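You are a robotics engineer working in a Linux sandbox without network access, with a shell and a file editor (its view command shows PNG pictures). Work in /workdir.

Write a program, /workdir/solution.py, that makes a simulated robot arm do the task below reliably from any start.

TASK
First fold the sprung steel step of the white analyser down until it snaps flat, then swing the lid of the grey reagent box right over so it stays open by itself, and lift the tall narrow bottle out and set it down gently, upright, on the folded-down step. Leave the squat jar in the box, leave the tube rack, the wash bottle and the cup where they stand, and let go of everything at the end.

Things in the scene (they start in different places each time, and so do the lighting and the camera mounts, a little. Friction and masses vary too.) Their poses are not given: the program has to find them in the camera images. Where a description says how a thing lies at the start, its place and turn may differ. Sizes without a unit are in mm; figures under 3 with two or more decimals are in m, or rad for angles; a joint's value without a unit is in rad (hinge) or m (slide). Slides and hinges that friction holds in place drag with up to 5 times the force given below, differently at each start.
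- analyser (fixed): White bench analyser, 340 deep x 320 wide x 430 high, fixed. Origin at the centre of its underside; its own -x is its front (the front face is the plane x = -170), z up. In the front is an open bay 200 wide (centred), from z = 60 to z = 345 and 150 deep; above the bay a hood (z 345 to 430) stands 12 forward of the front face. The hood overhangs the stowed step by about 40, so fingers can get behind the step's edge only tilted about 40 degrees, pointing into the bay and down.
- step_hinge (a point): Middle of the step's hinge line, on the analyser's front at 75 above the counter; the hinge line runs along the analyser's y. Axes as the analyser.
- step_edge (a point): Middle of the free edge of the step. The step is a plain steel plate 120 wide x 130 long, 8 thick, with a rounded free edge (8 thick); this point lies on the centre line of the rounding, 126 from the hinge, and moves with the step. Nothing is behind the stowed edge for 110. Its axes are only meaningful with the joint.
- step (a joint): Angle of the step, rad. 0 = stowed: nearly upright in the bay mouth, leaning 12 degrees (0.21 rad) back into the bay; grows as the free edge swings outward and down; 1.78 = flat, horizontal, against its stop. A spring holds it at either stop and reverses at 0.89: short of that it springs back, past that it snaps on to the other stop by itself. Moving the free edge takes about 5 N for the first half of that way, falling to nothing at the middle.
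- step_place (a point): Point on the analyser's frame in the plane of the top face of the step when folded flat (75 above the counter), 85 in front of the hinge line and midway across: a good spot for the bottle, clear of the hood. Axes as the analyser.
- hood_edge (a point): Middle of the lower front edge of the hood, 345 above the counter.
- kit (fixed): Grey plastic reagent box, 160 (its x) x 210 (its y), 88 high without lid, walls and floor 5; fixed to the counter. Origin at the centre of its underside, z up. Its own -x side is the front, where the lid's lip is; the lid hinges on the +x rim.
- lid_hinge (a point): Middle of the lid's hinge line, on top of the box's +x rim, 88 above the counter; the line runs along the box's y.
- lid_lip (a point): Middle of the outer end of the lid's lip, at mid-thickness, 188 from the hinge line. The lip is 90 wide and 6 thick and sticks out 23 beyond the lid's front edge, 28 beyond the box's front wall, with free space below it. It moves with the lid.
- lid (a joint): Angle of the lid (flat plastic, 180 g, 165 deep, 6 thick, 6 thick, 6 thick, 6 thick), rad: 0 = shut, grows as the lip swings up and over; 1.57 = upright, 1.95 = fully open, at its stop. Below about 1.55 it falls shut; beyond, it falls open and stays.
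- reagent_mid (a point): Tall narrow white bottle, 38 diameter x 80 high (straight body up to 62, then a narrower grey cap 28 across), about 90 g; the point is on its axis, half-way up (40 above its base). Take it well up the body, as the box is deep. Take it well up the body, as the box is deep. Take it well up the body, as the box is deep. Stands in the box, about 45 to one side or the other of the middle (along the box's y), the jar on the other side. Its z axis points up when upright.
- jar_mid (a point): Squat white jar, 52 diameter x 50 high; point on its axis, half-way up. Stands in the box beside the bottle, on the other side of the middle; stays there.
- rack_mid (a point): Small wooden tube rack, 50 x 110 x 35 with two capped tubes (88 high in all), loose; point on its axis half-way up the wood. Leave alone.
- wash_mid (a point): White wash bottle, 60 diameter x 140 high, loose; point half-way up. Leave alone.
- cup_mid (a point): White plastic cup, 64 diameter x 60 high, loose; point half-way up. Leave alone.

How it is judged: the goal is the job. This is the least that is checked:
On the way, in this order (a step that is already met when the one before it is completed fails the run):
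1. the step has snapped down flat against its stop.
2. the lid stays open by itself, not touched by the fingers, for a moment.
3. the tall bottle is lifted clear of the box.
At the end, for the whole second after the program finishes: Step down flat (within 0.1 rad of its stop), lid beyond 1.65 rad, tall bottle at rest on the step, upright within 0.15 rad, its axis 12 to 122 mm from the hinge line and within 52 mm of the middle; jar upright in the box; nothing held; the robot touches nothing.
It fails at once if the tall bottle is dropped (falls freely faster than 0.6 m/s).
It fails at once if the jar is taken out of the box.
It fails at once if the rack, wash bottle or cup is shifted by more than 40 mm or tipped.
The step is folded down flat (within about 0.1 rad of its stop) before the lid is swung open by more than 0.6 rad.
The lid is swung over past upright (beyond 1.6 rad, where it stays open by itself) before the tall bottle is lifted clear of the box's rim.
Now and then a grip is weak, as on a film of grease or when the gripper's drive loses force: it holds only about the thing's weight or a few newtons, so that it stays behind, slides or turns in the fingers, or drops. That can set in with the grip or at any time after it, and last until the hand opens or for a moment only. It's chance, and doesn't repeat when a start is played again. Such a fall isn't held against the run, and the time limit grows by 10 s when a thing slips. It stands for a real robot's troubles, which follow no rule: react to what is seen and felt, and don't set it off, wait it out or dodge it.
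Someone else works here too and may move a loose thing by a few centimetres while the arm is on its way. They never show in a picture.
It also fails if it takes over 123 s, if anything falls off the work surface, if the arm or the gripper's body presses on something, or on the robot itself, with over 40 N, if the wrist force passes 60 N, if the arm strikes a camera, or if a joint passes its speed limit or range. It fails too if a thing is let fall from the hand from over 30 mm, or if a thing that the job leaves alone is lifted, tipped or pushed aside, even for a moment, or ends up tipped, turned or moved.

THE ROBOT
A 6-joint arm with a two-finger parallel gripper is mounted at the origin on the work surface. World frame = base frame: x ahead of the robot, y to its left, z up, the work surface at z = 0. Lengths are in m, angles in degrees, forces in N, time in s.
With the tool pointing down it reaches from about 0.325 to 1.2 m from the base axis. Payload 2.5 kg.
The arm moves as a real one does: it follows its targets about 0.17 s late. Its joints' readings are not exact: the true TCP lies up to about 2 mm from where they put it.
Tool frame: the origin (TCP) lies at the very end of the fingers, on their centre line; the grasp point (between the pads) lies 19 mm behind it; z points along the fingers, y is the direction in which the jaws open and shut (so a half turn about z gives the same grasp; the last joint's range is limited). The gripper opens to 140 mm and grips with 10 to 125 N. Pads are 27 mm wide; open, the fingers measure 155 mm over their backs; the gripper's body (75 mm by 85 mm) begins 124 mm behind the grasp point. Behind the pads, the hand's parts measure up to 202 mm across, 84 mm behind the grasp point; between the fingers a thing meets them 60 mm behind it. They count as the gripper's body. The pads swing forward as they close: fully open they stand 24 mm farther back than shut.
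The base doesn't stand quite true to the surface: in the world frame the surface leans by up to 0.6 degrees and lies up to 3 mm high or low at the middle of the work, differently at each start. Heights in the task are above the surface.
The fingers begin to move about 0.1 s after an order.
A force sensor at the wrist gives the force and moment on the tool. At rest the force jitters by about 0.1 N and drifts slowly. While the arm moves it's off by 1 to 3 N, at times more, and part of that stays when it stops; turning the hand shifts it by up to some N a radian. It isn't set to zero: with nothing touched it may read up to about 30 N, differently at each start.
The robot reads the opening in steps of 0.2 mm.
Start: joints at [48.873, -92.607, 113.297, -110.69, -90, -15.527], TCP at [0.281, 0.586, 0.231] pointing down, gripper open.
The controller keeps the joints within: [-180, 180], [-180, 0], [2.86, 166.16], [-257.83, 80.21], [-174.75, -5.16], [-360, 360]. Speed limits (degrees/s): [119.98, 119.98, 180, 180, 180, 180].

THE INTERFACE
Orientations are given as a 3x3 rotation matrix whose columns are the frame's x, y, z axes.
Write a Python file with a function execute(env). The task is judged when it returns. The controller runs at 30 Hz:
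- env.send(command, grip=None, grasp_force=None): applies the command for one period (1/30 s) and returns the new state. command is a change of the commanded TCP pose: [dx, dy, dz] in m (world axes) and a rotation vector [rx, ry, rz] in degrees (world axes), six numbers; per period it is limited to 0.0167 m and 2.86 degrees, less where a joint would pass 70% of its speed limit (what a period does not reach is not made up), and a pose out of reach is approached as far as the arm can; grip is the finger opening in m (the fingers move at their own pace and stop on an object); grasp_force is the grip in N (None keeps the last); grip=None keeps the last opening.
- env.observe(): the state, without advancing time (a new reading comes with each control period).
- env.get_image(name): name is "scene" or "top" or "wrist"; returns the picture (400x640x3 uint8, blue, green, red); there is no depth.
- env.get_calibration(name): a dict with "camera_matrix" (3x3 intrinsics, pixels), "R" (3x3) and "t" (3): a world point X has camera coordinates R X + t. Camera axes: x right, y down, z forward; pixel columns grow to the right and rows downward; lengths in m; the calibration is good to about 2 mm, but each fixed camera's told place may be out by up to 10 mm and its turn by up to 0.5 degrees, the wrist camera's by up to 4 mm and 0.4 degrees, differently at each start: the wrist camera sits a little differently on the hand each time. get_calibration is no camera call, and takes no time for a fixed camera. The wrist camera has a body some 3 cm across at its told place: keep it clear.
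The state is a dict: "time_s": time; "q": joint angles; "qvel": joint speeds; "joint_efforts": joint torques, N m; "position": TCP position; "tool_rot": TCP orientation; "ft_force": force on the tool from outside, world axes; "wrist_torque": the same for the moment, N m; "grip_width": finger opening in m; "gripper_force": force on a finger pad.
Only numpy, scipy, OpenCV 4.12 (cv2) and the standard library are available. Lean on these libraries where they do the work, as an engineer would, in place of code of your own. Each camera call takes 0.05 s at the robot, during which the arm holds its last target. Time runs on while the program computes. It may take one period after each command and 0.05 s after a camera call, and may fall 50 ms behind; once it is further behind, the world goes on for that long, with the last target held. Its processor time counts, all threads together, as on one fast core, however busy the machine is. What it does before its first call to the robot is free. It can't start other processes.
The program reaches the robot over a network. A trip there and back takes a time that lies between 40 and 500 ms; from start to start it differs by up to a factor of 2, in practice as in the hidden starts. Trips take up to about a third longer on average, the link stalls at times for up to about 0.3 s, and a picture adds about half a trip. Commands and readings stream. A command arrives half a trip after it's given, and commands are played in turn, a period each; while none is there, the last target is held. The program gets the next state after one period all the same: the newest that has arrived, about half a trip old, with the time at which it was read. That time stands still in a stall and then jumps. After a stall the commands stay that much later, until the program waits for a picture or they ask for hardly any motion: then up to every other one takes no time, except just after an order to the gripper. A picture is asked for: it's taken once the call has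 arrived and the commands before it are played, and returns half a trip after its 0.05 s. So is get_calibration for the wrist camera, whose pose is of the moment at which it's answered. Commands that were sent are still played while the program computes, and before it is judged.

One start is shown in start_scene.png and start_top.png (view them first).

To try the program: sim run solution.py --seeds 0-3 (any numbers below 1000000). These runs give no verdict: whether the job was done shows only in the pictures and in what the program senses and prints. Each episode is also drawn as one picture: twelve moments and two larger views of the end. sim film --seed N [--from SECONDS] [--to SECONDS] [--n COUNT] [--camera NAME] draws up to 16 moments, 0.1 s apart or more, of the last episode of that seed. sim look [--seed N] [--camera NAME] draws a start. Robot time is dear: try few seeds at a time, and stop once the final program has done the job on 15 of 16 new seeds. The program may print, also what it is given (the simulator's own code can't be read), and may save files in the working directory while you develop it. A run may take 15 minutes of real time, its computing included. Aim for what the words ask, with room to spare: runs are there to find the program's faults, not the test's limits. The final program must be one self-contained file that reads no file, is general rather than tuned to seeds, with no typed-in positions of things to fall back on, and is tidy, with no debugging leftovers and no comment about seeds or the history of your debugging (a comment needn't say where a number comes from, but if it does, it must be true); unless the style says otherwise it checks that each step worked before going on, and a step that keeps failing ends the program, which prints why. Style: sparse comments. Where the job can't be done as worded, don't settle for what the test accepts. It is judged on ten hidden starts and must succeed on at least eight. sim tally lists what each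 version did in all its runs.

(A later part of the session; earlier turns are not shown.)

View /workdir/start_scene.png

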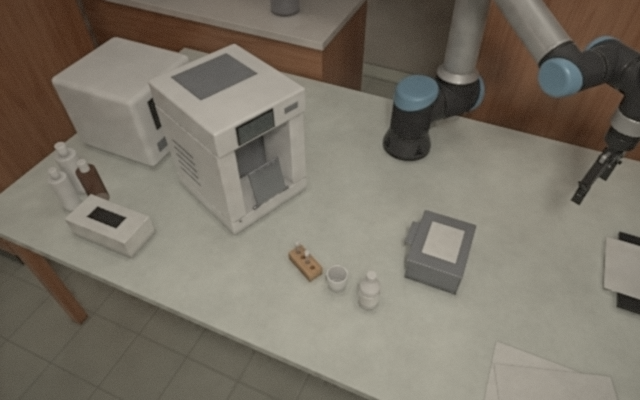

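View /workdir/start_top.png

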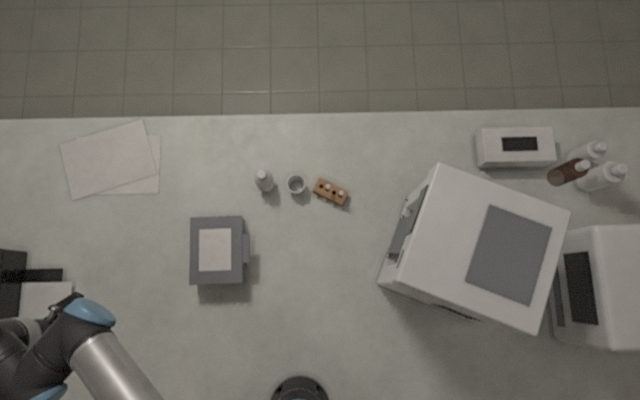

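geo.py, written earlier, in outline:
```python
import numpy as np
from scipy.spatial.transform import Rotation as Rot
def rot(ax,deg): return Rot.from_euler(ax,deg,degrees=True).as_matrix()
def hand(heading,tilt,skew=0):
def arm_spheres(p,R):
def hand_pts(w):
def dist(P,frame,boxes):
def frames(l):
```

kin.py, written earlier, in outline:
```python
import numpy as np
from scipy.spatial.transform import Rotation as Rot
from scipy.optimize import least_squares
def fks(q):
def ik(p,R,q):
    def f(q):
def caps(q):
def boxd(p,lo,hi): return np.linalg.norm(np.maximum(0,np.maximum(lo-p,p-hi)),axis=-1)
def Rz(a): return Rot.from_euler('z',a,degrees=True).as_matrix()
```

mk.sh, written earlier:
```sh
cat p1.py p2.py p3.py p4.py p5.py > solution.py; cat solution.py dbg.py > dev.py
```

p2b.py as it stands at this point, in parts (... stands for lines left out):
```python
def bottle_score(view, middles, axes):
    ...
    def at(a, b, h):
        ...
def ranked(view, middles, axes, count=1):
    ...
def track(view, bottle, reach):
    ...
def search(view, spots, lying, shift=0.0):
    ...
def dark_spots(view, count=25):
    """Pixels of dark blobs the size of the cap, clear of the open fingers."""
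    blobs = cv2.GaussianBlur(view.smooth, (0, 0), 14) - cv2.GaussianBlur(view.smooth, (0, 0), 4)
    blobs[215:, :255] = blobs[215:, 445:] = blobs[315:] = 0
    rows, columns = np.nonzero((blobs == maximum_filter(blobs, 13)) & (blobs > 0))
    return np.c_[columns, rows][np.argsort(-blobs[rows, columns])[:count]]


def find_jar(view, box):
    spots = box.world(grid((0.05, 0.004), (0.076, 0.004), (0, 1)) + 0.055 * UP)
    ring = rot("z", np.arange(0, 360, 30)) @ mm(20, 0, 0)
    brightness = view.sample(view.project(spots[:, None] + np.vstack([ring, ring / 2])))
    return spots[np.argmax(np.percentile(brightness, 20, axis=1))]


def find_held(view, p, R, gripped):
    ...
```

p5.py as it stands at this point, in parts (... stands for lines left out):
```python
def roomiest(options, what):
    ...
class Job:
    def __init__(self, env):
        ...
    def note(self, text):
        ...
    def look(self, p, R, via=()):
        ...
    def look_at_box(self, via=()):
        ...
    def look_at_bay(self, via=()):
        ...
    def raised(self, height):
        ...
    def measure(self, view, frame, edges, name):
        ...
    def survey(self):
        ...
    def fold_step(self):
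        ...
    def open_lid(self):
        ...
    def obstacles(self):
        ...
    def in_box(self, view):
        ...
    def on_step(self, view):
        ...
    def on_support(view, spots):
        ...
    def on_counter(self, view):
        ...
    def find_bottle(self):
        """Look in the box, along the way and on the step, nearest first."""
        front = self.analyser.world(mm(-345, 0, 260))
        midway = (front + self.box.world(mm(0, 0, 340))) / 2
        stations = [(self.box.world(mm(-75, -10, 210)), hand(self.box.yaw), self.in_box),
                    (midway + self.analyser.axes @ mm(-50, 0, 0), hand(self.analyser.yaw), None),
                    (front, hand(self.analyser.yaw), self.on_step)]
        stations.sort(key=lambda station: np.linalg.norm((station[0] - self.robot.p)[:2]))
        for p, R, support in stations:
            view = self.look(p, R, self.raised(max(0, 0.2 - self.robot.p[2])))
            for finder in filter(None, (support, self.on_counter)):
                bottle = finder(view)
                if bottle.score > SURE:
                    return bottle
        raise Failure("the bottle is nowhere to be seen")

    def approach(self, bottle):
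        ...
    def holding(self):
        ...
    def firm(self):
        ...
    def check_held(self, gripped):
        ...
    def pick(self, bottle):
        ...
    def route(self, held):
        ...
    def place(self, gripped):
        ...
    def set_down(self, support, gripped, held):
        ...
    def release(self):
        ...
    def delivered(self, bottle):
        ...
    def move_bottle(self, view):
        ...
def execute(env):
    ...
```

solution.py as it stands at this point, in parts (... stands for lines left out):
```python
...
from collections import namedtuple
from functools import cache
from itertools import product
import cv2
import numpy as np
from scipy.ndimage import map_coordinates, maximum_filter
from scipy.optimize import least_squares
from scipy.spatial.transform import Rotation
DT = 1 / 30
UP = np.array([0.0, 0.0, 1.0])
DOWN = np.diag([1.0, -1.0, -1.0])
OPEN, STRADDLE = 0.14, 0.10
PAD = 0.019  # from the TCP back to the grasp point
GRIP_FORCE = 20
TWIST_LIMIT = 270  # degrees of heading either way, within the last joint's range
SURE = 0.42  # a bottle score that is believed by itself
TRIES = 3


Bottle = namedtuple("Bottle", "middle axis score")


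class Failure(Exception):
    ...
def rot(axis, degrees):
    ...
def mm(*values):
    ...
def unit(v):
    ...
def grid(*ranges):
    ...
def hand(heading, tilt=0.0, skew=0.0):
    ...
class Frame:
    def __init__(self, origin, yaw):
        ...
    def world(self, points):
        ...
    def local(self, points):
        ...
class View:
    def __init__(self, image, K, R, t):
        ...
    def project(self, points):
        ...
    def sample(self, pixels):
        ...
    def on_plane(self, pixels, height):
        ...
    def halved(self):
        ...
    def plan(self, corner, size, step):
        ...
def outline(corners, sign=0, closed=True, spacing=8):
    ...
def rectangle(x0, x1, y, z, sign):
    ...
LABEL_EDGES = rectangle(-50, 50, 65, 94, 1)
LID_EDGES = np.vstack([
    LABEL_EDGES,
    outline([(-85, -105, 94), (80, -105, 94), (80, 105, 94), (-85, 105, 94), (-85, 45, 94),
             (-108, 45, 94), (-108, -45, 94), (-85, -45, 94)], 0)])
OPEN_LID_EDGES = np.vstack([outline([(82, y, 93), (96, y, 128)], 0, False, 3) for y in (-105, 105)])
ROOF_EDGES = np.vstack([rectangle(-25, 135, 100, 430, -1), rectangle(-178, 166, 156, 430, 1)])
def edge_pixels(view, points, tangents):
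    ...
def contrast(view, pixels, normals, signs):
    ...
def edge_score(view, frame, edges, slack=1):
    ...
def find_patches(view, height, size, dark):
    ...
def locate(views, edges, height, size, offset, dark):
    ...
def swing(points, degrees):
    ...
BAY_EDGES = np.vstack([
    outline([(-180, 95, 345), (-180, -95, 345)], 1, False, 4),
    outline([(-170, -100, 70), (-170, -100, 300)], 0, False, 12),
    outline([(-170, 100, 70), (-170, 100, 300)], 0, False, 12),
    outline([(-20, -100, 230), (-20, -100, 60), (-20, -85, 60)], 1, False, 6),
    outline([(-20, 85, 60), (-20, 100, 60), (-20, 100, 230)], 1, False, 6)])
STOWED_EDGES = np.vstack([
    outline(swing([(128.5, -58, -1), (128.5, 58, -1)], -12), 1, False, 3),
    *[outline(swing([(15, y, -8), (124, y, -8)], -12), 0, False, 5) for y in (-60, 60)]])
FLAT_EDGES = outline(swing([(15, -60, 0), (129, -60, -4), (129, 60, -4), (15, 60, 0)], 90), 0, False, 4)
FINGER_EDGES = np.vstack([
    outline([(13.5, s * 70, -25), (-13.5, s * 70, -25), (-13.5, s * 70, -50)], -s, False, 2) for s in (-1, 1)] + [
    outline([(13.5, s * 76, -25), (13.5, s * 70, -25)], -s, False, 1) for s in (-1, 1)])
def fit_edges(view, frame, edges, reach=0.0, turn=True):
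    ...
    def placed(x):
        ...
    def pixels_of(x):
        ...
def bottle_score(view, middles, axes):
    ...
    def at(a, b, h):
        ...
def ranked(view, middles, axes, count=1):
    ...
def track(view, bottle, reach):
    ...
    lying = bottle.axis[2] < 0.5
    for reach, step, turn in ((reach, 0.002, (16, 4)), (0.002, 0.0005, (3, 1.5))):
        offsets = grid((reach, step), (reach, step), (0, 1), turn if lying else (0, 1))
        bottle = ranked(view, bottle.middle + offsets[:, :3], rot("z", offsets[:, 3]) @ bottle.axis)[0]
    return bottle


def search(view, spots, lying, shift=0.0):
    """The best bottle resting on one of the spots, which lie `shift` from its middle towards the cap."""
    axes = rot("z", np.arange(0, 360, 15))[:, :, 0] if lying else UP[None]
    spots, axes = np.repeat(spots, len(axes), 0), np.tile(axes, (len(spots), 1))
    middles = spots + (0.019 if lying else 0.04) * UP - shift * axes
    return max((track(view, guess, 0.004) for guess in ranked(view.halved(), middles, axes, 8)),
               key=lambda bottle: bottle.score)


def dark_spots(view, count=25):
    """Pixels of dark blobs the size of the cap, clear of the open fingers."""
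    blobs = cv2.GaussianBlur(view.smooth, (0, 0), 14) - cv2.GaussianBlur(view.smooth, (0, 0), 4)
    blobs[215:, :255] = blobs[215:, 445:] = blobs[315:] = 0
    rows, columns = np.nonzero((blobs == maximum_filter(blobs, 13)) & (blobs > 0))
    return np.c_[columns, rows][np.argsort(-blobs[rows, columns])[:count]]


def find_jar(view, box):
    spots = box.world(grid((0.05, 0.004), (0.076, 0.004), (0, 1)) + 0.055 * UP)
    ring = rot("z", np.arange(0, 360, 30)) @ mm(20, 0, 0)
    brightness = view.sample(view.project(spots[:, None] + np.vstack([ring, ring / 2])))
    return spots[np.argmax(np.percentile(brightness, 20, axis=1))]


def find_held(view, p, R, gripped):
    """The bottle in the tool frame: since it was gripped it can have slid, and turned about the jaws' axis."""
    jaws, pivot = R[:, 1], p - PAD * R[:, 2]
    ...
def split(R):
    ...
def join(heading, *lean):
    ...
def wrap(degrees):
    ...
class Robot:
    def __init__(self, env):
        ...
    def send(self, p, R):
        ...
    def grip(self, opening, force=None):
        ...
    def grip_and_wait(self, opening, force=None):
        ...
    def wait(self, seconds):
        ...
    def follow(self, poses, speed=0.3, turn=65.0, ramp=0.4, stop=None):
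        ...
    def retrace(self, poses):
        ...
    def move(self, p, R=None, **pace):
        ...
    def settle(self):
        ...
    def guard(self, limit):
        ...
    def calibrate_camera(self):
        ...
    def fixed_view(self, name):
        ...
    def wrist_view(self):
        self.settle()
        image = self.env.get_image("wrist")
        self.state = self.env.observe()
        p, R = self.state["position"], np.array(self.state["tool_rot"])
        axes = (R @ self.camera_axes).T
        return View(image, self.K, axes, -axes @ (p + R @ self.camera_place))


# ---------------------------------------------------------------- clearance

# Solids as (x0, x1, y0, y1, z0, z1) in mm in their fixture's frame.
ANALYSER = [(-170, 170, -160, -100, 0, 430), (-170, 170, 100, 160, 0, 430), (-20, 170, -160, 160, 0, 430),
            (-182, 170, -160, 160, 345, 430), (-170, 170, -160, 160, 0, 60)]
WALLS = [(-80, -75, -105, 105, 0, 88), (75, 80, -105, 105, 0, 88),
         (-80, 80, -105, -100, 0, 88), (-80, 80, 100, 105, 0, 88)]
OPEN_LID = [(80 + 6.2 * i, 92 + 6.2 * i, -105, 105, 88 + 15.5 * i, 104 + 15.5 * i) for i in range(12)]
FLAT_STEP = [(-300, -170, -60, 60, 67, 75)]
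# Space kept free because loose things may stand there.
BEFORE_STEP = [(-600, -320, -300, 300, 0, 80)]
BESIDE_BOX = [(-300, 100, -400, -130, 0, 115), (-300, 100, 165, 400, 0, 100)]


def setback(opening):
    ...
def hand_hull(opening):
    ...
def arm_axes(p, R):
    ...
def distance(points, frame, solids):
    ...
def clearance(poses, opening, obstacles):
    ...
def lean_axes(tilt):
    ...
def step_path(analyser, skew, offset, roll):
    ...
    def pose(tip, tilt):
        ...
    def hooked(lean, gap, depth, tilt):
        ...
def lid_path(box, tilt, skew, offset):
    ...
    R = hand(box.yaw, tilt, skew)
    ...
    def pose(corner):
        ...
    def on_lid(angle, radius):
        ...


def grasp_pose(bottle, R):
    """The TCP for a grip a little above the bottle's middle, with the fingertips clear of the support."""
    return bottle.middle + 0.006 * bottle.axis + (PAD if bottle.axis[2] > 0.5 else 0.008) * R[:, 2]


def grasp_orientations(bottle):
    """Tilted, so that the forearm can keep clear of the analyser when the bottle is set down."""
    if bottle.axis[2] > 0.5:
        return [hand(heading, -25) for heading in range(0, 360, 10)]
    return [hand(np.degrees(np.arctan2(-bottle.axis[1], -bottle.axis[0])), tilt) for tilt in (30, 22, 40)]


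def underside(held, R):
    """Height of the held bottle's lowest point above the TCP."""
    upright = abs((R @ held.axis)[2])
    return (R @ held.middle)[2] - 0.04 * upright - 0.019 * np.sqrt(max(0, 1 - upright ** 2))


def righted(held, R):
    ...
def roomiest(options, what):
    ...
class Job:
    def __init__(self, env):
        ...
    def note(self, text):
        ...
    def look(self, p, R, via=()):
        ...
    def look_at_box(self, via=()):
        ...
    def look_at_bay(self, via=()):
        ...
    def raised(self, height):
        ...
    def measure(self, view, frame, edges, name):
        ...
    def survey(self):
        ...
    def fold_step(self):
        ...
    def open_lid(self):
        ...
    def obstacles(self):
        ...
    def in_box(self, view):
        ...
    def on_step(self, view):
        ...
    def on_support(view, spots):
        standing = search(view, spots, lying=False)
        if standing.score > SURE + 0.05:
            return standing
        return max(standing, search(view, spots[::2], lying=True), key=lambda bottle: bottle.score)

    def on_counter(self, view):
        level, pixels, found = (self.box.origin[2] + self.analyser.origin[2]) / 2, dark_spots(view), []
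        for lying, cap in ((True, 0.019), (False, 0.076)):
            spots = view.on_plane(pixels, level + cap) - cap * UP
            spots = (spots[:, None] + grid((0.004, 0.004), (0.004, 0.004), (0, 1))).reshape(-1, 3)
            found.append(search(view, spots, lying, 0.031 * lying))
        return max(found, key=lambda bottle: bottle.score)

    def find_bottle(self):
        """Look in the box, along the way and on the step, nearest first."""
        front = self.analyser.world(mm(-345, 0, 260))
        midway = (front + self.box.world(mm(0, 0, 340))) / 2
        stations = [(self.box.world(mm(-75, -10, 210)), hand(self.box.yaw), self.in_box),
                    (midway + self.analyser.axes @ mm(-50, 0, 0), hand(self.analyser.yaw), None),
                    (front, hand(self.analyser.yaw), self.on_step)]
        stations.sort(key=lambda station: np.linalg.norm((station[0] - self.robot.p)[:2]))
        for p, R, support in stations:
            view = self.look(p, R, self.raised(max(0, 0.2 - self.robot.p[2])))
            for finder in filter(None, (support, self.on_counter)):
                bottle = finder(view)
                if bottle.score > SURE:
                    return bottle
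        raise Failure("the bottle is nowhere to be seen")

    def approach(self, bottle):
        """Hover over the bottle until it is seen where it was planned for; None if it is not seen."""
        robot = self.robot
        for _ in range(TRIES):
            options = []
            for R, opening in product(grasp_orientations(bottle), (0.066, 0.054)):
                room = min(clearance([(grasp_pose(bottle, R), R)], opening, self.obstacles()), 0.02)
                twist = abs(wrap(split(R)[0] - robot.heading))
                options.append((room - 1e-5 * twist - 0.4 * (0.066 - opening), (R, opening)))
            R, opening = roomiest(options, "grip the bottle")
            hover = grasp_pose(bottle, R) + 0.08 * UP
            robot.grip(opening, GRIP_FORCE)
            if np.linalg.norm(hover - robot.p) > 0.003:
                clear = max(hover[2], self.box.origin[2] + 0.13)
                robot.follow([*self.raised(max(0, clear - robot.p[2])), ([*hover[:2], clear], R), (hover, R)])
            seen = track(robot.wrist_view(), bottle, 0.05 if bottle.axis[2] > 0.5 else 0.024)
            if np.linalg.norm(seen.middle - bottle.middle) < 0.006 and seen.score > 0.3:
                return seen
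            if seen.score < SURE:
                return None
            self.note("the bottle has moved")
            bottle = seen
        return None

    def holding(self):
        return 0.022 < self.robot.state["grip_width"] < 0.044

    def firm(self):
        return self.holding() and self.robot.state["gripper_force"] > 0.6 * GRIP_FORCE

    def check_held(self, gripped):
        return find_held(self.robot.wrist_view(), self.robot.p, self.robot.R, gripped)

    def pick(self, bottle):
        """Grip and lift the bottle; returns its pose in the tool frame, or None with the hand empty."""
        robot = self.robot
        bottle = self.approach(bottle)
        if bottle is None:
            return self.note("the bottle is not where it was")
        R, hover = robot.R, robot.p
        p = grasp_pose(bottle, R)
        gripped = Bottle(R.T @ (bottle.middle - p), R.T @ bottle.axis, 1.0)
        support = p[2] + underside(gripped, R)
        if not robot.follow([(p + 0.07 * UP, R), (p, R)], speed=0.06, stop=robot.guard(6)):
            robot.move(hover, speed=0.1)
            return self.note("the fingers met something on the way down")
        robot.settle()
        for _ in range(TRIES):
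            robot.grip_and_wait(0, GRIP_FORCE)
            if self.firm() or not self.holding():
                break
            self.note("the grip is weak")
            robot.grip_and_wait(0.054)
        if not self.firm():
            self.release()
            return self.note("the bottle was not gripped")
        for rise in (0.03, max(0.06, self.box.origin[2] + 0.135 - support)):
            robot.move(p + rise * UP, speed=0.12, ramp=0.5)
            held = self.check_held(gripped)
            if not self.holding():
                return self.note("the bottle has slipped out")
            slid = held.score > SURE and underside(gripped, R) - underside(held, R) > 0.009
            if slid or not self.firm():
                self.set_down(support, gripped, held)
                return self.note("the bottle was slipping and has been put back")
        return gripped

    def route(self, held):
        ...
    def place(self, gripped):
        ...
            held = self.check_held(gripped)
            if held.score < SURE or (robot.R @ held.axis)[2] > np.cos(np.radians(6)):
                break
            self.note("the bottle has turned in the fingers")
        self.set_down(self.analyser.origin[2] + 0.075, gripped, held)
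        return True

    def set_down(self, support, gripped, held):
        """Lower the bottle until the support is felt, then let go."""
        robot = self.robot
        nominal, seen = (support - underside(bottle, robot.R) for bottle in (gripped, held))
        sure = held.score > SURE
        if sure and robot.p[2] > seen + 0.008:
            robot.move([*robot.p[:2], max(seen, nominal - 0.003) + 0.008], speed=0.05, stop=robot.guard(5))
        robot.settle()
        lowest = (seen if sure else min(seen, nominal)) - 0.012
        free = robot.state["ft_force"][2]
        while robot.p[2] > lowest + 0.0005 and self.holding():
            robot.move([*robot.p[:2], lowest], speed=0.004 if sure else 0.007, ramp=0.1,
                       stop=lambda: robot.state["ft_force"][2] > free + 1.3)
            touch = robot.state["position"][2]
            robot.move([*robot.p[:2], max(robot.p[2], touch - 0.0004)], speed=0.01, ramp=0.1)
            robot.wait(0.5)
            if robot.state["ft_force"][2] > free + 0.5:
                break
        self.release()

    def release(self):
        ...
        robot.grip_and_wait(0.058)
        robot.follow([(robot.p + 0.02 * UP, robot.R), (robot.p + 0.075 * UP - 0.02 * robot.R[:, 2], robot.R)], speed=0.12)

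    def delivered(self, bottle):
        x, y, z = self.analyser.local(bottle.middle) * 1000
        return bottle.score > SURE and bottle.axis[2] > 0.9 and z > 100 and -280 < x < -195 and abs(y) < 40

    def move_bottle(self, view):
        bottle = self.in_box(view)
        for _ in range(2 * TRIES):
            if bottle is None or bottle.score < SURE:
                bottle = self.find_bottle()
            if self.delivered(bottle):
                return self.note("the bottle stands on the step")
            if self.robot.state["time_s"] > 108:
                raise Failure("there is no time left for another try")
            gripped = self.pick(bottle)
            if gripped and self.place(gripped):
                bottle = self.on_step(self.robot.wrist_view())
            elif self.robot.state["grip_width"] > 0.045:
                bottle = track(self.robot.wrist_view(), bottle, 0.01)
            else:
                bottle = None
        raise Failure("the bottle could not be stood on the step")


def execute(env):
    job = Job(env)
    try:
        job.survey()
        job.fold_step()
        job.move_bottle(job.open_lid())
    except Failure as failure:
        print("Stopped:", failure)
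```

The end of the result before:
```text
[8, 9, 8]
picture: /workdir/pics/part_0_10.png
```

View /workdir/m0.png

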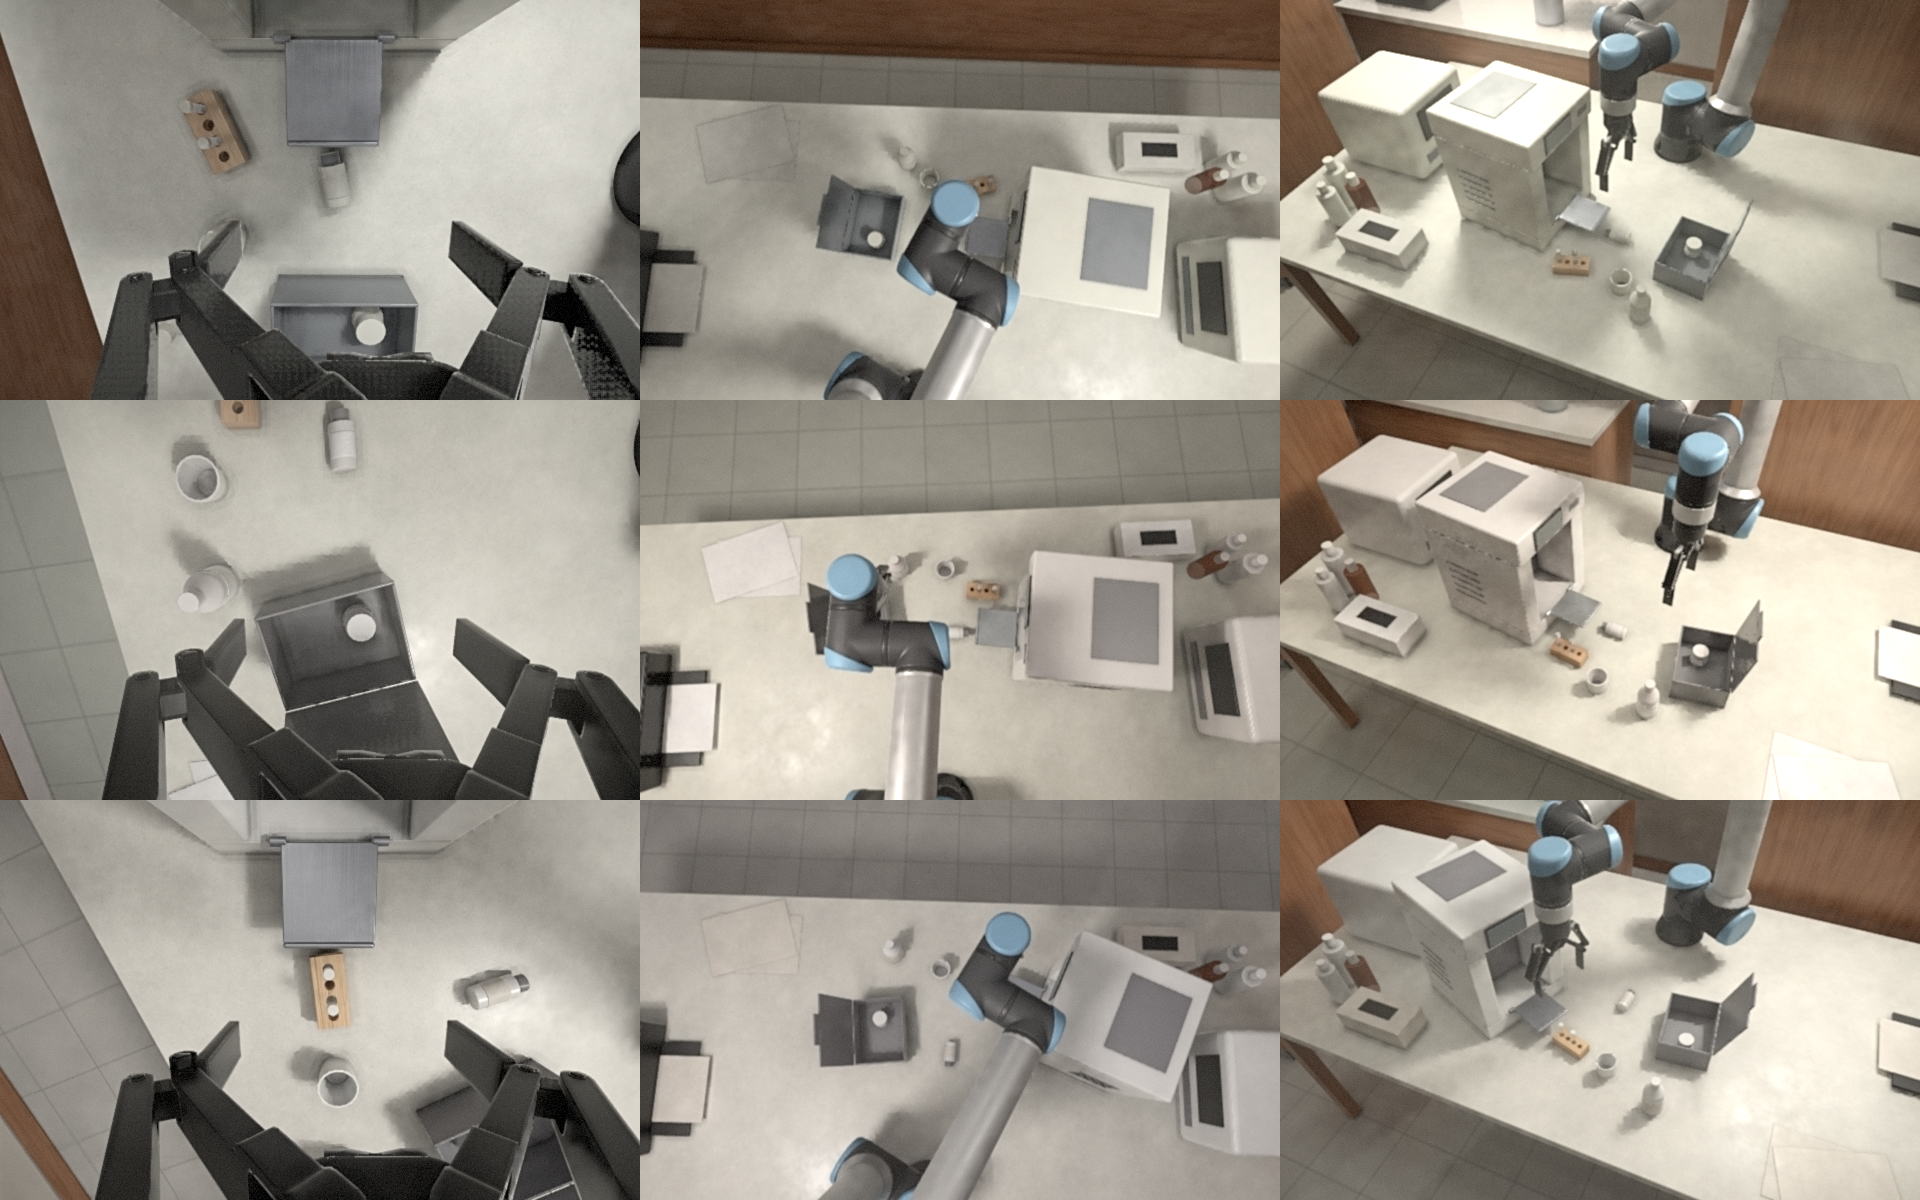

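```bash
cd /workdir; python3 - <<'E'
s=open('p2b.py').read()
a=s.index("def search"); b=s.index("def dark_spots")
s=s[:a]+'''def search(view, spots, lying, shift=0.0):
    """Likely bottles resting on the spots, which lie `shift` from the middle towards the cap."""
    axes = rot("z", np.arange(0, 360, 15))[:, :, 0] if lying else UP[None]
    spots, axes = np.repeat(spots, len(axes), 0), np.tile(axes, (len(spots), 1))
    middles = spots + (0.019 if lying else 0.04) * UP - shift * axes
    return [track(view, guess, 0.004) for guess in ranked(view.halved(), middles, axes, 10)]


def likeliest(bottles):
    return max(bottles, key=lambda bottle: bottle.score, default=Bottle(np.zeros(3), UP, 0.0))


def looks_white(view, bottle):
    """Whether the whole body is bright and colourless, unlike the rack or the fixtures' dark parts."""
    points = bottle.middle + np.outer(np.arange(-0.032, 0.015, 0.004), bottle.axis)
    points = points + 0.015 * unit(view.centre - bottle.middle)
    u, v = view.project(points).round().astype(int).clip(0, [639, 399]).T
    colours = view.image[v, u].astype(float)
    return colours.mean(1).min() > 0.55 * view.level and np.median(np.ptp(colours, axis=1) / (colours.max(1) + 1)) < 0.25


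'''+s[b:]
open('p2b.py','w').write(s)
s=open('p5.py').read()
a=s.index("        standing = search"); b=s.index("    def find_bottle")
s=s[:a]+'''        standing = likeliest(search(view, spots, lying=False))
        if standing.score > SURE + 0.05:
            return standing
        return likeliest([standing, *search(view, spots[::2], lying=True)])

    def in_the_open(self, view, point):
        sight = point + np.outer(np.linspace(0, 0.5, 12), view.centre - point)
        return (0.25 < np.hypot(*point[:2]) < 1.0 and distance(sight, self.analyser, ANALYSER + FLAT_STEP) > 0.004
                and distance(sight, self.box, OPEN_LID + [(-80, 80, -105, 105, 0, 88)]) > 0.004)

    def counter(self):
        return (self.box.origin[2] + self.analyser.origin[2]) / 2

    def on_counter(self, view):
        pixels, found = dark_spots(view), []
        for lying, cap in ((True, 0.019), (False, 0.076)):
            caps = [c for c in view.on_plane(pixels, self.counter() + cap) if self.in_the_open(view, c)]
            if caps:
                spots = np.vstack([c - cap * UP + grid((0.004, 0.004), (0.004, 0.004), (0, 1)) for c in caps])
                found += search(view, spots, lying, 0.031 * lying)
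        return likeliest(b for b in found if looks_white(view, b) and self.in_the_open(view, b.middle))

'''+s[b:]
open('p5.py','w').write(s)
E
sed -i 's/def dark_spots(view, count=25)/def dark_spots(view, count=50)/' p2b.py; sh mk.sh
cat > t7.py <<'E'
exec(open('solution.py').read())
import pickle,glob,time
np.set_printoptions(precision=2,suppress=True)
ims=[]
for fn in sorted(glob.glob('d/r*'))+sorted(glob.glob('old/r*')):
    L=pickle.load(open(fn,'rb')); j=Job.__new__(Job); j.box=Frame(*L['box']); j.analyser=Frame(*L['an']); V=[View(*w[:4]) for w in L['views']]
    o=[]
    for i in [0,2,3]+(list(range(7,len(V))) if fn[0]=='d' else []):
        v=V[i]; b=j.on_counter(v); o.append((i,round(float(b.score),2)))
        if b.score>.33:
            u=v.project(b.middle).astype(int); im=cv2.resize(cv2.getRectSubPix(v.image,(100,100),tuple(u.astype(float))),None,fx=3,fy=3,interpolation=2)
            for h,c in((-.04,(255,0,0)),(.04,(0,0,255))): cv2.circle(im,tuple(((v.project(b.middle+h*b.axis)-u+50)*3).astype(int).tolist()),3,c,-1)
            cv2.putText(im,'%.2f %d'%(b.score,b.axis[2]),(5,20),0,.7,(0,255,0),2); ims.append(im)
    print(fn,o)
ims+= [ims[0]*0]*(-len(ims)%5)
cv2.imwrite('m0.png',np.vstack([np.hstack(ims[i:i+5]) for i in range(0,len(ims),5)]))
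E
python3 t7.py
```

View /workdir/m0.png

```text
d/r50_958.pkl [(0, 0.32), (2, 0.2), (3, 0.31), (7, 0.52)]
d/r55_823.pkl [(0, 0.3), (2, 0.31), (3, 0.25), (7, 0.44)]
d/r59_980.pkl [(0, 0.34), (2, 0.26), (3, 0.31), (7, 0.37), (8, 0.45)]
old/r45_766.pkl [(0, 0.31), (2, 0.23), (3, 0.33)]
old/r48_727.pkl [(0, 0.31), (2, 0.28), (3, 0.31)]
old/r53_955.pkl [(0, 0.35), (2, 0.27), (3, 0.37)]
old/r55_770.pkl [(0, 0.47), (2, 0.39), (3, 0.35)]
old/r55_835.pkl [(0, 0.31), (2, 0.18), (3, 0.32)]
old/r57_813.pkl [(0, 0.33), (2, 0.33), (3, 0.32)]
old/r58_731.pkl [(0, 0.34), (2, 0.14), (3, 0.3)]
old/r59_927.pkl [(0, 0.31), (2, 0.29), (3, 0.3)]
```

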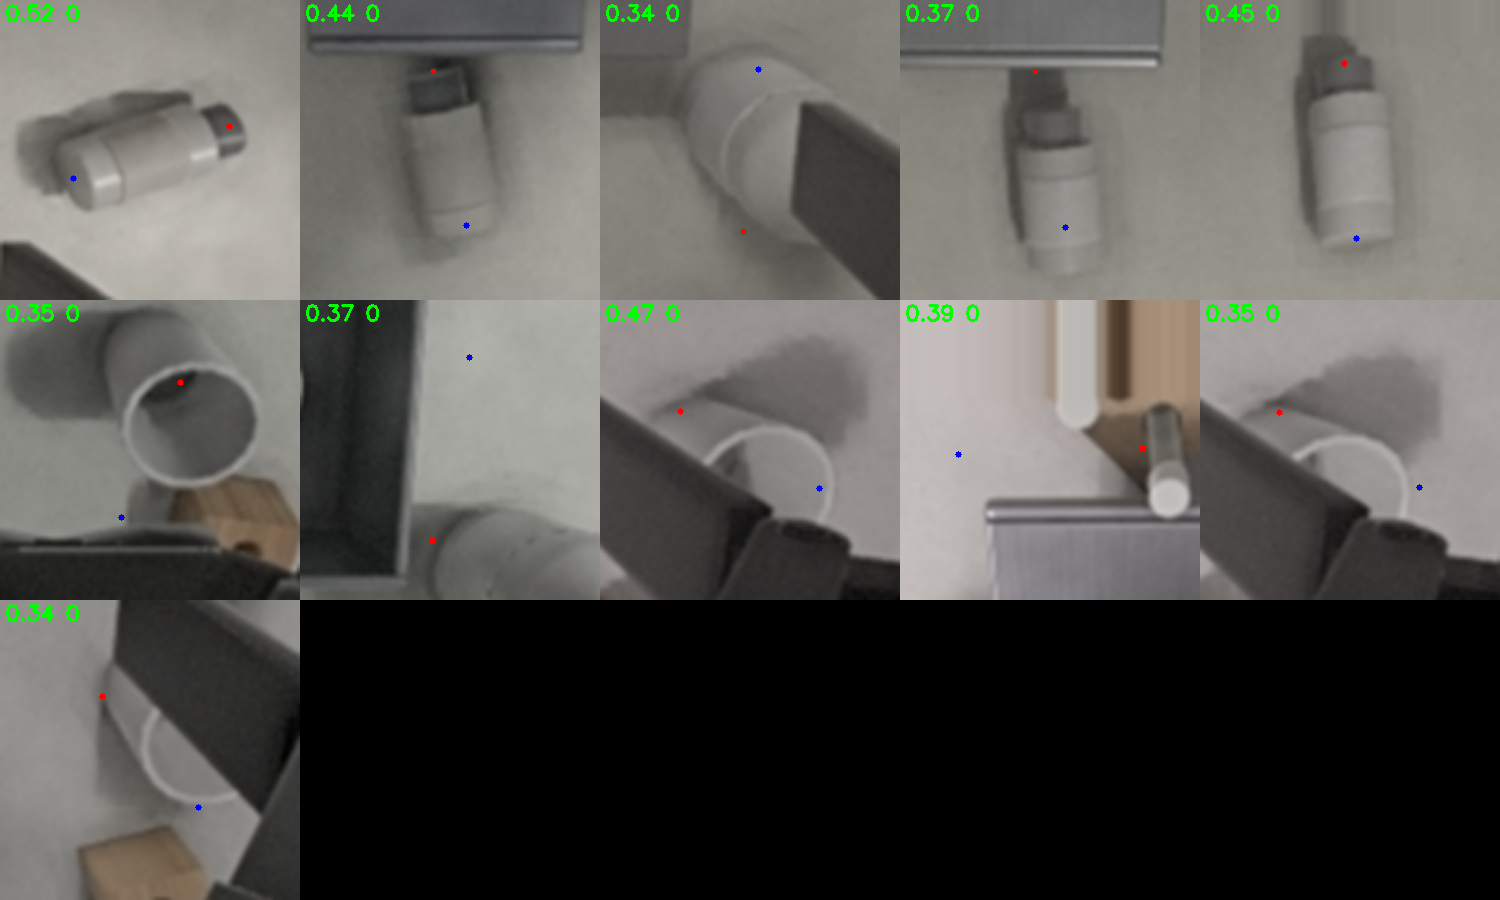

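```bash
cd /workdir; python3 - <<'E'
s=open('p2b.py').read()
a=s.index("def looks_white"); b=s.index("def find_jar")
s=s[:a]+'''def in_view(pixels):
    """Whether wrist camera pixels lie in the picture and clear of the open fingers."""
    u, v = pixels.T
    return (u > 3) & (u < 636) & (v > 3) & ((v < 210) | ((v < 315) & (u > 262) & (u < 435)))


def plausible(view, bottle):
    """Whether an even, colourless, bright body ends in a darker cap, which the other loose things lack."""
    near = unit(view.centre - bottle.middle)
    near = unit(near - (near @ bottle.axis) * bottle.axis)
    across = np.outer([-0.007, 0, 0.007], np.cross(near, bottle.axis))
    body, cap = (view.project(bottle.middle + radius * near + across[:, None] + np.outer(heights, bottle.axis))
                 for radius, heights in ((0.018, np.arange(-0.032, 0.018, 0.004)), (0.013, [0.031, 0.035])))
    if not in_view(np.hstack([body, cap]).reshape(-1, 2)).all():
        return False
    colour = view.image[body[..., 1].astype(int), body[..., 0].astype(int)].mean((0, 1))
    body, cap = view.sample(body).mean(0), view.sample(cap).mean()
    return bottle.axis[2] > 0.5 or (body.min() > max(0.55 * view.level, 0.75 * body.max())
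                                    and cap < 0.85 * body[-1] and np.ptp(colour) < 0.25 * colour.max())


def dark_spots(view):
    """Pixels of dark blobs the size of the cap, the strongest first."""
    blobs = cv2.GaussianBlur(view.smooth, (0, 0), 14) - cv2.GaussianBlur(view.smooth, (0, 0), 4)
    rows, columns = np.nonzero((blobs == maximum_filter(blobs, 13)) & (blobs > 0.02 * view.level))
    pixels = np.c_[columns, rows][np.argsort(-blobs[rows, columns])]
    return pixels[in_view(pixels)]


'''+s[b:]
open('p2b.py','w').write(s)
s=open('p5.py').read()
s=s.replace("if self.in_the_open(view, c)]","if self.in_the_open(view, c)][:16]").replace("grid((0.004, 0.004), (0.004, 0.004), (0, 1)) for c in caps","grid((0.012, 0.004), (0.012, 0.004), (0, 1)) for c in caps").replace("looks_white","plausible")
s=s.replace('''                if bottle.score > SURE:
                    return bottle
''','''                if bottle.score > SURE:
                    return bottle
''')
open('p5.py','w').write(s)
E
sh mk.sh; python3 t7.py
```

View /workdir/m0.png

```text
d/r50_958.pkl [(0, 0.14), (2, 0.0), (3, 0.31), (7, 0.52)]
d/r55_823.pkl [(0, 0.29), (2, 0.3), (3, 0.26), (7, 0.44)]
d/r59_980.pkl [(0, 0.22), (2, 0.29), (3, 0.24), (7, 0.4), (8, 0.46)]
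old/r45_766.pkl [(0, 0.27), (2, 0.27), (3, 0.29)]
old/r48_727.pkl [(0, 0.26), (2, 0.28), (3, 0.25)]
old/r53_955.pkl [(0, 0.31), (2, 0.0), (3, 0.37)]
old/r55_770.pkl [(0, 0.29), (2, 0.39), (3, 0.27)]
old/r55_835.pkl [(0, 0.2), (2, 0.18), (3, 0.18)]
old/r57_813.pkl [(0, 0.26), (2, 0.3), (3, 0.2)]
old/r58_731.pkl [(0, 0.24), (2, 0.0), (3, 0.21)]
old/r59_927.pkl [(0, 0.23), (2, 0.28), (3, 0.26)]
```

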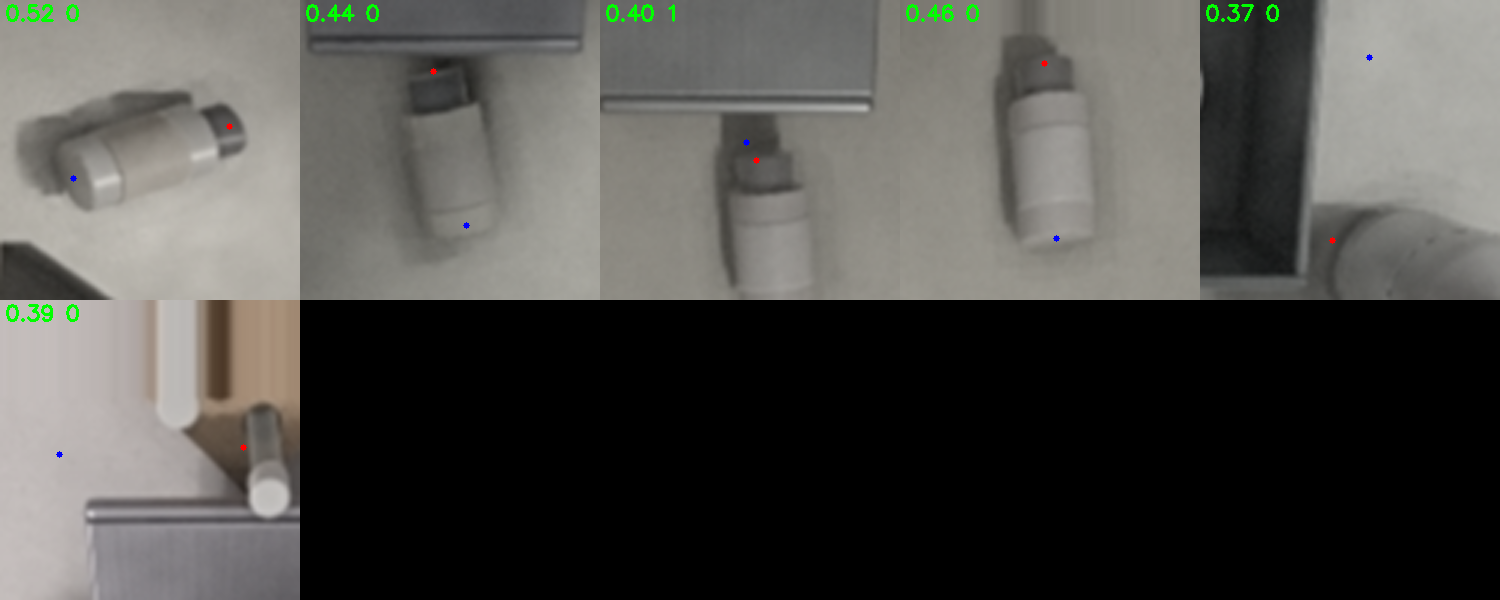

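```bash
cd /workdir; python3 - <<'E'
s=open('p4.py').read()
a=s.index("def grasp_orientations"); b=s.index("def underside")
s=s[:a]+'''def grasp_orientations(bottle, tilts=(30, 40)):
    """Tilted, so that the forearm can keep clear of the analyser when the bottle is set down."""
    if bottle.axis[2] > 0.5:
        return [hand(heading, -25) for heading in range(0, 360, 10)]
    return [hand(np.degrees(np.arctan2(-bottle.axis[1], -bottle.axis[0])), tilt) for tilt in tilts]


'''+s[b:]
open('p4.py','w').write(s)
s=open('p5.py').read()
a=s.index("        for p, R, support in stations"); b=s.index("    def holding")
s=s[:a]+'''        doubtful = []
        for p, R, support in stations:
            view = self.look(p, R, self.raised(max(0, 0.2 - self.robot.p[2])))
            for finder in filter(None, (support, self.on_counter)):
                doubtful.append(finder(view))
                if doubtful[-1].score > SURE:
                    return doubtful[-1]
        if likeliest(doubtful).score < LIKELY:
            raise Failure("the bottle is nowhere to be seen")
        return likeliest(doubtful)

    def grasps(self, bottle, orientations):
        return [(min(clearance([(grasp_pose(bottle, R), R)], opening, self.obstacles()), 0.02)
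                 - 1e-5 * abs(wrap(split(R)[0] - self.robot.heading)) - 0.4 * (0.066 - opening), (R, opening))
                for R, opening in product(orientations, (0.066, 0.054))]

    def lies_awkwardly(self, bottle):
        """Whether it lies so that no grip that could stand it on the step has room."""
        return bottle.axis[2] < 0.5 and max(room for room, _ in self.grasps(bottle, grasp_orientations(bottle))) < 0.006

    def approach(self, bottle, awkward):
        """Hover over the bottle until it is seen where it was planned for; None if it is not seen."""
        robot = self.robot
        for _ in range(TRIES):
            orientations = grasp_orientations(bottle, (0, 15, -15, -30, -40)) if awkward else grasp_orientations(bottle)
            R, opening = roomiest(self.grasps(bottle, orientations), "grip the bottle")
            hover = grasp_pose(bottle, R) + 0.08 * UP
            robot.grip(opening, GRIP_FORCE)
            if np.linalg.norm((hover - robot.p)[:2]) > 0.05 or abs(wrap(split(R)[0] - robot.heading)) > 15:
                clear = max(hover[2], self.counter() + 0.16)
                robot.follow([*self.raised(max(0, clear - robot.p[2])), ([*hover[:2], clear], R), (hover, R)])
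            else:
                robot.move(hover, R, speed=0.15)
            seen = track(robot.wrist_view(), bottle, 0.05 if bottle.axis[2] > 0.5 else 0.024)
            if np.linalg.norm(seen.middle - bottle.middle) < 0.007 and seen.score > LIKELY:
                return seen
            if seen.score < SURE:
                return None
            self.note("the bottle has moved")
            bottle = seen
        return None

'''+s[b:]
s=s.replace("def pick(self, bottle):","def pick(self, bottle, awkward):").replace("self.approach(bottle)","self.approach(bottle, awkward)")
s=s.replace('''        for rise in (0.03, max(0.06, self.box.origin[2] + 0.135 - support)):''','''        for rise in (0.03, max(0.06, self.counter() + 0.135 - support)):''')
s=s.replace('''    def set_down(self''','''    def lay_out(self, gripped):
        """Lay the held bottle on the counter, turned so that it can be gripped from its cap's side."""
        robot = self.robot
        here = robot.p + robot.R @ gripped.middle
        between = (self.analyser.world(mm(-300, 0, 0)) + self.box.world(mm(-80, 0, 0))) / 2
        options = []
        for share, inward, turn in product((0, 0.5, 1), (0, 0.05), range(-180, 181, 15)):
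            middle = here + share * (between - here) - inward * unit(between)
            middle[2] = self.counter() + 0.019
            R = rot("z", turn) @ robot.R
            laid = Bottle(middle, R @ gripped.axis, 1.0)
            p, next_R = middle - R @ gripped.middle, grasp_orientations(laid)[0]
            if abs(robot.heading + turn) < TWIST_LIMIT and distance(middle[None], self.box, SOLID_BOX) > 0.05:
                room = clearance([(p, R), (grasp_pose(laid, next_R), next_R)], 0.066, self.obstacles())
                options.append((min(room, 0.035) - 3e-5 * abs(turn) - 0.03 * np.linalg.norm((middle - here)[:2]),
                                (p, turn, laid)))
        p, turn, laid = roomiest(options, "turn the bottle round")
        above = np.r_[p[:2], robot.p[2]]
        robot.follow([(robot.p + s * (above - robot.p), rot("z", s * turn) @ robot.R) for s in (0.25, 0.5, 0.75, 1)],
                     speed=0.2, stop=lambda: not self.holding())
        held = self.check_held(gripped)
        if not self.holding():
            return self.note("the bottle has slipped out")
        self.set_down(self.counter(), gripped, held)
        self.note("the fallen bottle has been turned round")
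        return laid

    def set_down(self''')
s=s.replace("OPEN_LID + [(-80, 80, -105, 105, 0, 88)]","OPEN_LID + SOLID_BOX")
a=s.index("    def move_bottle"); b=s.index("\n\ndef execute")
s=s[:a]+'''    def move_bottle(self, view):
        robot = self.robot
        bottle = self.in_box(view)
        for _ in range(2 * TRIES):
            if bottle is None or bottle.score < SURE:
                bottle = self.find_bottle()
            if self.delivered(bottle):
                return self.note("the bottle stands on the step")
            if robot.state["time_s"] > 112:
                raise Failure("there is no time left for another try")
            awkward = self.lies_awkwardly(bottle)
            gripped = self.pick(bottle, awkward)
            if gripped is None:
                bottle = track(robot.wrist_view(), bottle, 0.012)
            elif awkward:
                bottle = self.lay_out(gripped)
            else:
                bottle = self.on_step(robot.wrist_view()) if self.place(gripped) else None
        raise Failure("the bottle could not be stood on the step")
'''+s[b:]
s=s.replace("        self.note(\"the bottle has moved\")","        self.note(\"the bottle has moved\")")
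open('p5.py','w').write(s)
s=open('p4.py').read()
s=s.replace("OPEN_LID =","SOLID_BOX = [(-80, 80, -105, 105, 0, 88)]\nOPEN_LID =")
open('p4.py','w').write(s)
s=open('p1.py').read()
s=s.replace("SURE = 0.42  # a bottle score that is believed by itself","SURE, LIKELY = 0.42, 0.34  # bottle scores: believed by itself, and believed where it is expected")
open('p1.py','w').write(s)
E
sh mk.sh
cat > t8.py <<'E'
exec(open('solution.py').read())
import geo,time,sys
rng=np.random.default_rng(0)
class FR(Robot):
    def __init__(s): s.state=dict(time_s=0,grip_width=.037); s.log=[]
    def send(s,p,R): s.p,s.R=p,R; s.log.append((p,R))
def at(j,b,ors):
    R,o=roomiest(j.grasps(b,ors),'grip'); p=grasp_pose(b,R); r=j.robot; r.p=p+(.135-(b.middle[2]-(.04 if b.axis[2]>.5 else .019)))*UP; r.R=R; r.heading=split(R)[0]
    return Bottle(R.T@(b.middle-p),R.T@b.axis,1),clearance([(p,R)],o,j.obstacles())
import kin
def qrange(poses):
    q=kin.ik(*poses[0],kin.q0+[-.8,0,0,0,0,np.radians(15.5-split(poses[0][1])[0])]); Q=[]
    for p,R in poses: q=kin.ik(p,R,q); Q.append(np.degrees(q))
    Q=np.array(Q); return 'q3<%d q4 %d..%d q5 %d..%d vmax %d'%(Q[:,2].max(),Q[:,3].min(),Q[:,3].max(),Q[:,4].min(),Q[:,4].max(),np.abs(np.diff(Q,axis=0)).max()*10)
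for l in geo.LAY:
    (ao,_),(bo,_)=geo.frames(l); j=Job.__new__(Job); j.analyser=Frame(ao,l[2]-180); j.box=Frame(bo,l[5]); j.robot=FR(); j.check_held=lambda g:g; j.set_down=lambda *a:0; j.note=lambda t:0
    for case in (-1,1,0,0):
        j.robot.heading=l[5]; j.jar=j.box.world(mm(0,-45*(case or 1),55)); t=time.time(); o=[]
        if case: b=Bottle(j.box.world(mm(rng.uniform(-14,14),case*rng.uniform(38,52),45)),UP,1)
        else:
            s=rng.uniform(.15,.85); m=s*j.analyser.world(mm(-320,0,19))+(1-s)*j.box.world(mm(-110,0,19))+[rng.uniform(-.08,.03),0,0]; b=Bottle(m,rot('z',rng.normal(-90,70))[:,0],1)
        try:
            if j.lies_awkwardly(b):
                g,c=at(j,b,grasp_orientations(b,(0,15,-15,-30,-40))); j.robot.log=[]; b=j.lay_out(g); o+=['awk',round(c*1e3),round(1e3*clearance(j.robot.log[::4],.04,j.obstacles())),j.lies_awkwardly(b)]
            g,c=at(j,b,grasp_orientations(b)); o+=['pick',round(c*1e3)]
            P=j.route(g); j.robot.log=[]; j.robot.follow(P,speed=.25,ramp=.7); p,R=P[-1]
            o+=['route',round(1e3*clearance(P,.04,j.obstacles())),'place',round(1e3*clearance([(p-.06*UP,R)],.06,[(j.analyser,ANALYSER)])),'T',round(len(j.robot.log)/30,1),qrange(j.robot.log[::3])]
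        except Failure as e: o+=[e]
        print(case,*o,round(time.time()-t,1))
E
python3 t8.py
```

```text
-1 pick 19 route 33 place 40 T 2.8 q3<140 q4 -153..-150 q5 -98..-89 vmax 22 0.3
1 pick 18 route 33 place 40 T 2.7 q3<132 q4 -151..-90 q5 -114..-93 vmax 87 0.3
0 pick 62 route 53 place 52 T 2.3 q3<147 q4 -214..-86 q5 -113..-88 vmax 116 0.2
0 pick 37 route 60 place 58 T 2.1 q3<143 q4 -156..-62 q5 -122..-75 vmax 86 0.2
-1 pick 21 route 54 place 43 T 2.6 q3<148 q4 -152..-143 q5 -95..-89 vmax 29 0.3
1 pick 20 route 52 place 45 T 2.6 q3<136 q4 -133..-91 q5 -114..-76 vmax 96 0.3
0 awk 55 89 False pick 36 route 72 place 84 T 2.1 q3<138 q4 -110..-105 q5 -146..-61 vmax 64 0.5
0 pick 23 route 78 place 73 T 2.5 q3<145 q4 -158..-88 q5 -148..-89 vmax 68 0.2
-1 pick 18 route 49 place 61 T 2.5 q3<146 q4 -150..-141 q5 -107..-96 vmax 36 0.3
1 pick 18 route 44 place 42 T 2.8 q3<135 q4 -145..-90 q5 -114..-80 vmax 90 0.3
0 awk 68 112 False pick 72 route 46 place 50 T 2.9 q3<139 q4 -131..-70 q5 -127..-89 vmax 89 0.5
0 awk 34 73 False pick 50 route 61 place 59 T 2.5 q3<147 q4 -198..-89 q5 -135..-89 vmax 92 0.4
-1 pick 18 route 38 place 36 T 2.8 q3<140 q4 -150..-148 q5 -102..-99 vmax 25 0.3
1 pick 18 route 38 place 36 T 2.9 q3<133 q4 -149..-90 q5 -114..-86 vmax 87 0.3
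0 pick 39 route 87 place 83 T 2.1 q3<141 q4 -125..-80 q5 -137..-60 vmax 62 0.2
0 pick 68 route 56 place 48 T 2.5 q3<148 q4 -212..-90 q5 -118..-86 vmax 106 0.2
-1 pick 18 route 46 place 45 T 2.5 q3<145 q4 -149..-146 q5 -101..-96 vmax 27 0.3
1 pick 17 route 46 place 45 T 2.9 q3<133 q4 -149..-91 q5 -114..-82 vmax 93 0.3
0 pick 39 route 59 place 59 T 2.5 q3<148 q4 -210..-90 q5 -121..-87 vmax 109 0.2
0 pick 35 route 57 place 59 T 2.4 q3<148 q4 -210..-90 q5 -121..-87 vmax 115 0.2
-1 pick 20 route 35 place 41 T 2.5 q3<140 q4 -152..-150 q5 -98..-91 vmax 23 0.3
1 pick 20 route 35 place 41 T 3.3 q3<129 q4 -151..-91 q5 -114..-75 vmax 91 0.3
0 awk 75 77 False pick 47 route 42 place 43 T 2.2 q3<148 q4 -217..-89 q5 -100..-86 vmax 131 0.4
0 awk 23 65 False pick 42 route 49 place 76 T 2.1 q3<141 q4 -137..-65 q5 -127..-62 vmax 57 0.4
-1 pick 17 route 39 place 48 T 2.6 q3<139 q4 -149..-90 q5 -114..-91 vmax 103 0.3
1 pick 20 route 39 place 48 T 2.4 q3<139 q4 -149..-91 q5 -114..-94 vmax 103 0.3
0 pick 34 route 56 place 58 T 2.7 q3<148 q4 -192..-91 q5 -139..-88 vmax 78 0.2
0 pick 42 route 46 place 57 T 2.7 q3<141 q4 -146..-68 q5 -124..-89 vmax 71 0.2
-1 pick 19 route 55 place 64 T 2.2 q3<144 q4 -152..-147 q5 -98..-90 vmax 24 0.2
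1 pick 18 route 44 place 41 T 2.6 q3<137 q4 -142..-91 q5 -114..-86 vmax 96 0.3
0 pick 25 route 43 place 54 T 2.9 q3<149 q4 -187..-97 q5 -142..-86 vmax 74 0.2
0 awk 6 42 False pick 30 route 68 place 63 T 2.6 q3<147 q4 -183..-89 q5 -143..-89 vmax 70 0.4
-1 pick 20 route 41 place 40 T 2.6 q3<145 q4 -151..-146 q5 -101..-79 vmax 29 0.3
1 pick 17 route 41 place 40 T 2.7 q3<130 q4 -149..-91 q5 -114..-90 vmax 84 0.3
0 awk 69 89 False pick 47 route 82 place 76 T 2.1 q3<141 q4 -135..-68 q5 -130..-61 vmax 58 0.5
0 awk 27 70 False pick 35 route 52 place 57 T 2.3 q3<146 q4 -215..-89 q5 -109..-87 vmax 121 0.4
-1 pick 16 route 46 place 47 T 2.9 q3<143 q4 -152..-147 q5 -100..-94 vmax 26 0.3
1 pick 18 route 46 place 47 T 3.0 q3<133 q4 -150..-91 q5 -114..-86 vmax 82 0.3
0 awk 38 47 False pick 51 route 62 place 62 T 2.3 q3<145 q4 -209..-87 q5 -122..-89 vmax 111 0.4
0 awk 46 71 False pick 40 route 55 place 53 T 2.1 q3<142 q4 -142..-65 q5 -125..-63 vmax 60 0.4
-1 pick 17 route 30 place 36 T 2.6 q3<137 q4 -150..-91 q5 -114..-93 vmax 98 0.3
1 pick 19 route 30 place 36 T 2.9 q3<137 q4 -150..-90 q5 -114..-87 vmax 94 0.3
0 awk 31 61 False pick 40 route 40 place 60 T 2.6 q3<148 q4 -200..-92 q5 -133..-87 vmax 94 0.4
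0 awk 43 70 False pick 48 route 51 place 61 T 2.6 q3<146 q4 -197..-91 q5 -136..-88 vmax 85 0.4
-1 pick 16 route 22 place 21 T 3.2 q3<127 q4 -150..-91 q5 -114..-80 vmax 88 0.3
1 pick 20 route 22 place 21 T 3.2 q3<127 q4 -150..-91 q5 -114..-80 vmax 88 0.3
0 awk 69 50 False pick 32 route 39 place 78 T 3.0 q3<133 q4 -163..-95 q5 -149..-88 vmax 63 0.4
0 awk 2 61 False pick 41 route 40 place 76 T 2.2 q3<139 q4 -111..-60 q5 -123..-62 vmax 67 0.4
-1 pick 17 route 67 place 61 T 2.3 q3<145 q4 -152..-135 q5 -110..-89 vmax 33 0.2
1 pick 17 route 57 place 46 T 2.3 q3<138 q4 -125..-91 q5 -114..-83 vmax 90 0.2
0 awk 48 69 False pick 22 route 56 place 75 T 2.1 q3<142 q4 -117..-85 q5 -137..-60 vmax 64 0.4
0 awk 42 71 False pick 21 route 46 place 88 T 4.4 q3<138 q4 -118..-83 q5 -148..-87 vmax 88 0.5
-1 pick 14 route 49 place 43 T 2.1 q3<134 q4 -137..-91 q5 -114..-93 vmax 95 0.2
1 pick 20 route 49 place 43 T 2.4 q3<134 q4 -137..-90 q5 -114..-86 vmax 90 0.2
0 pick 18 route 50 place 48 T 2.5 q3<148 q4 -191..-89 q5 -139..-89 vmax 88 0.2
0 pick 24 route 67 place 67 T 2.6 q3<146 q4 -183..-90 q5 -143..-89 vmax 71 0.2
```

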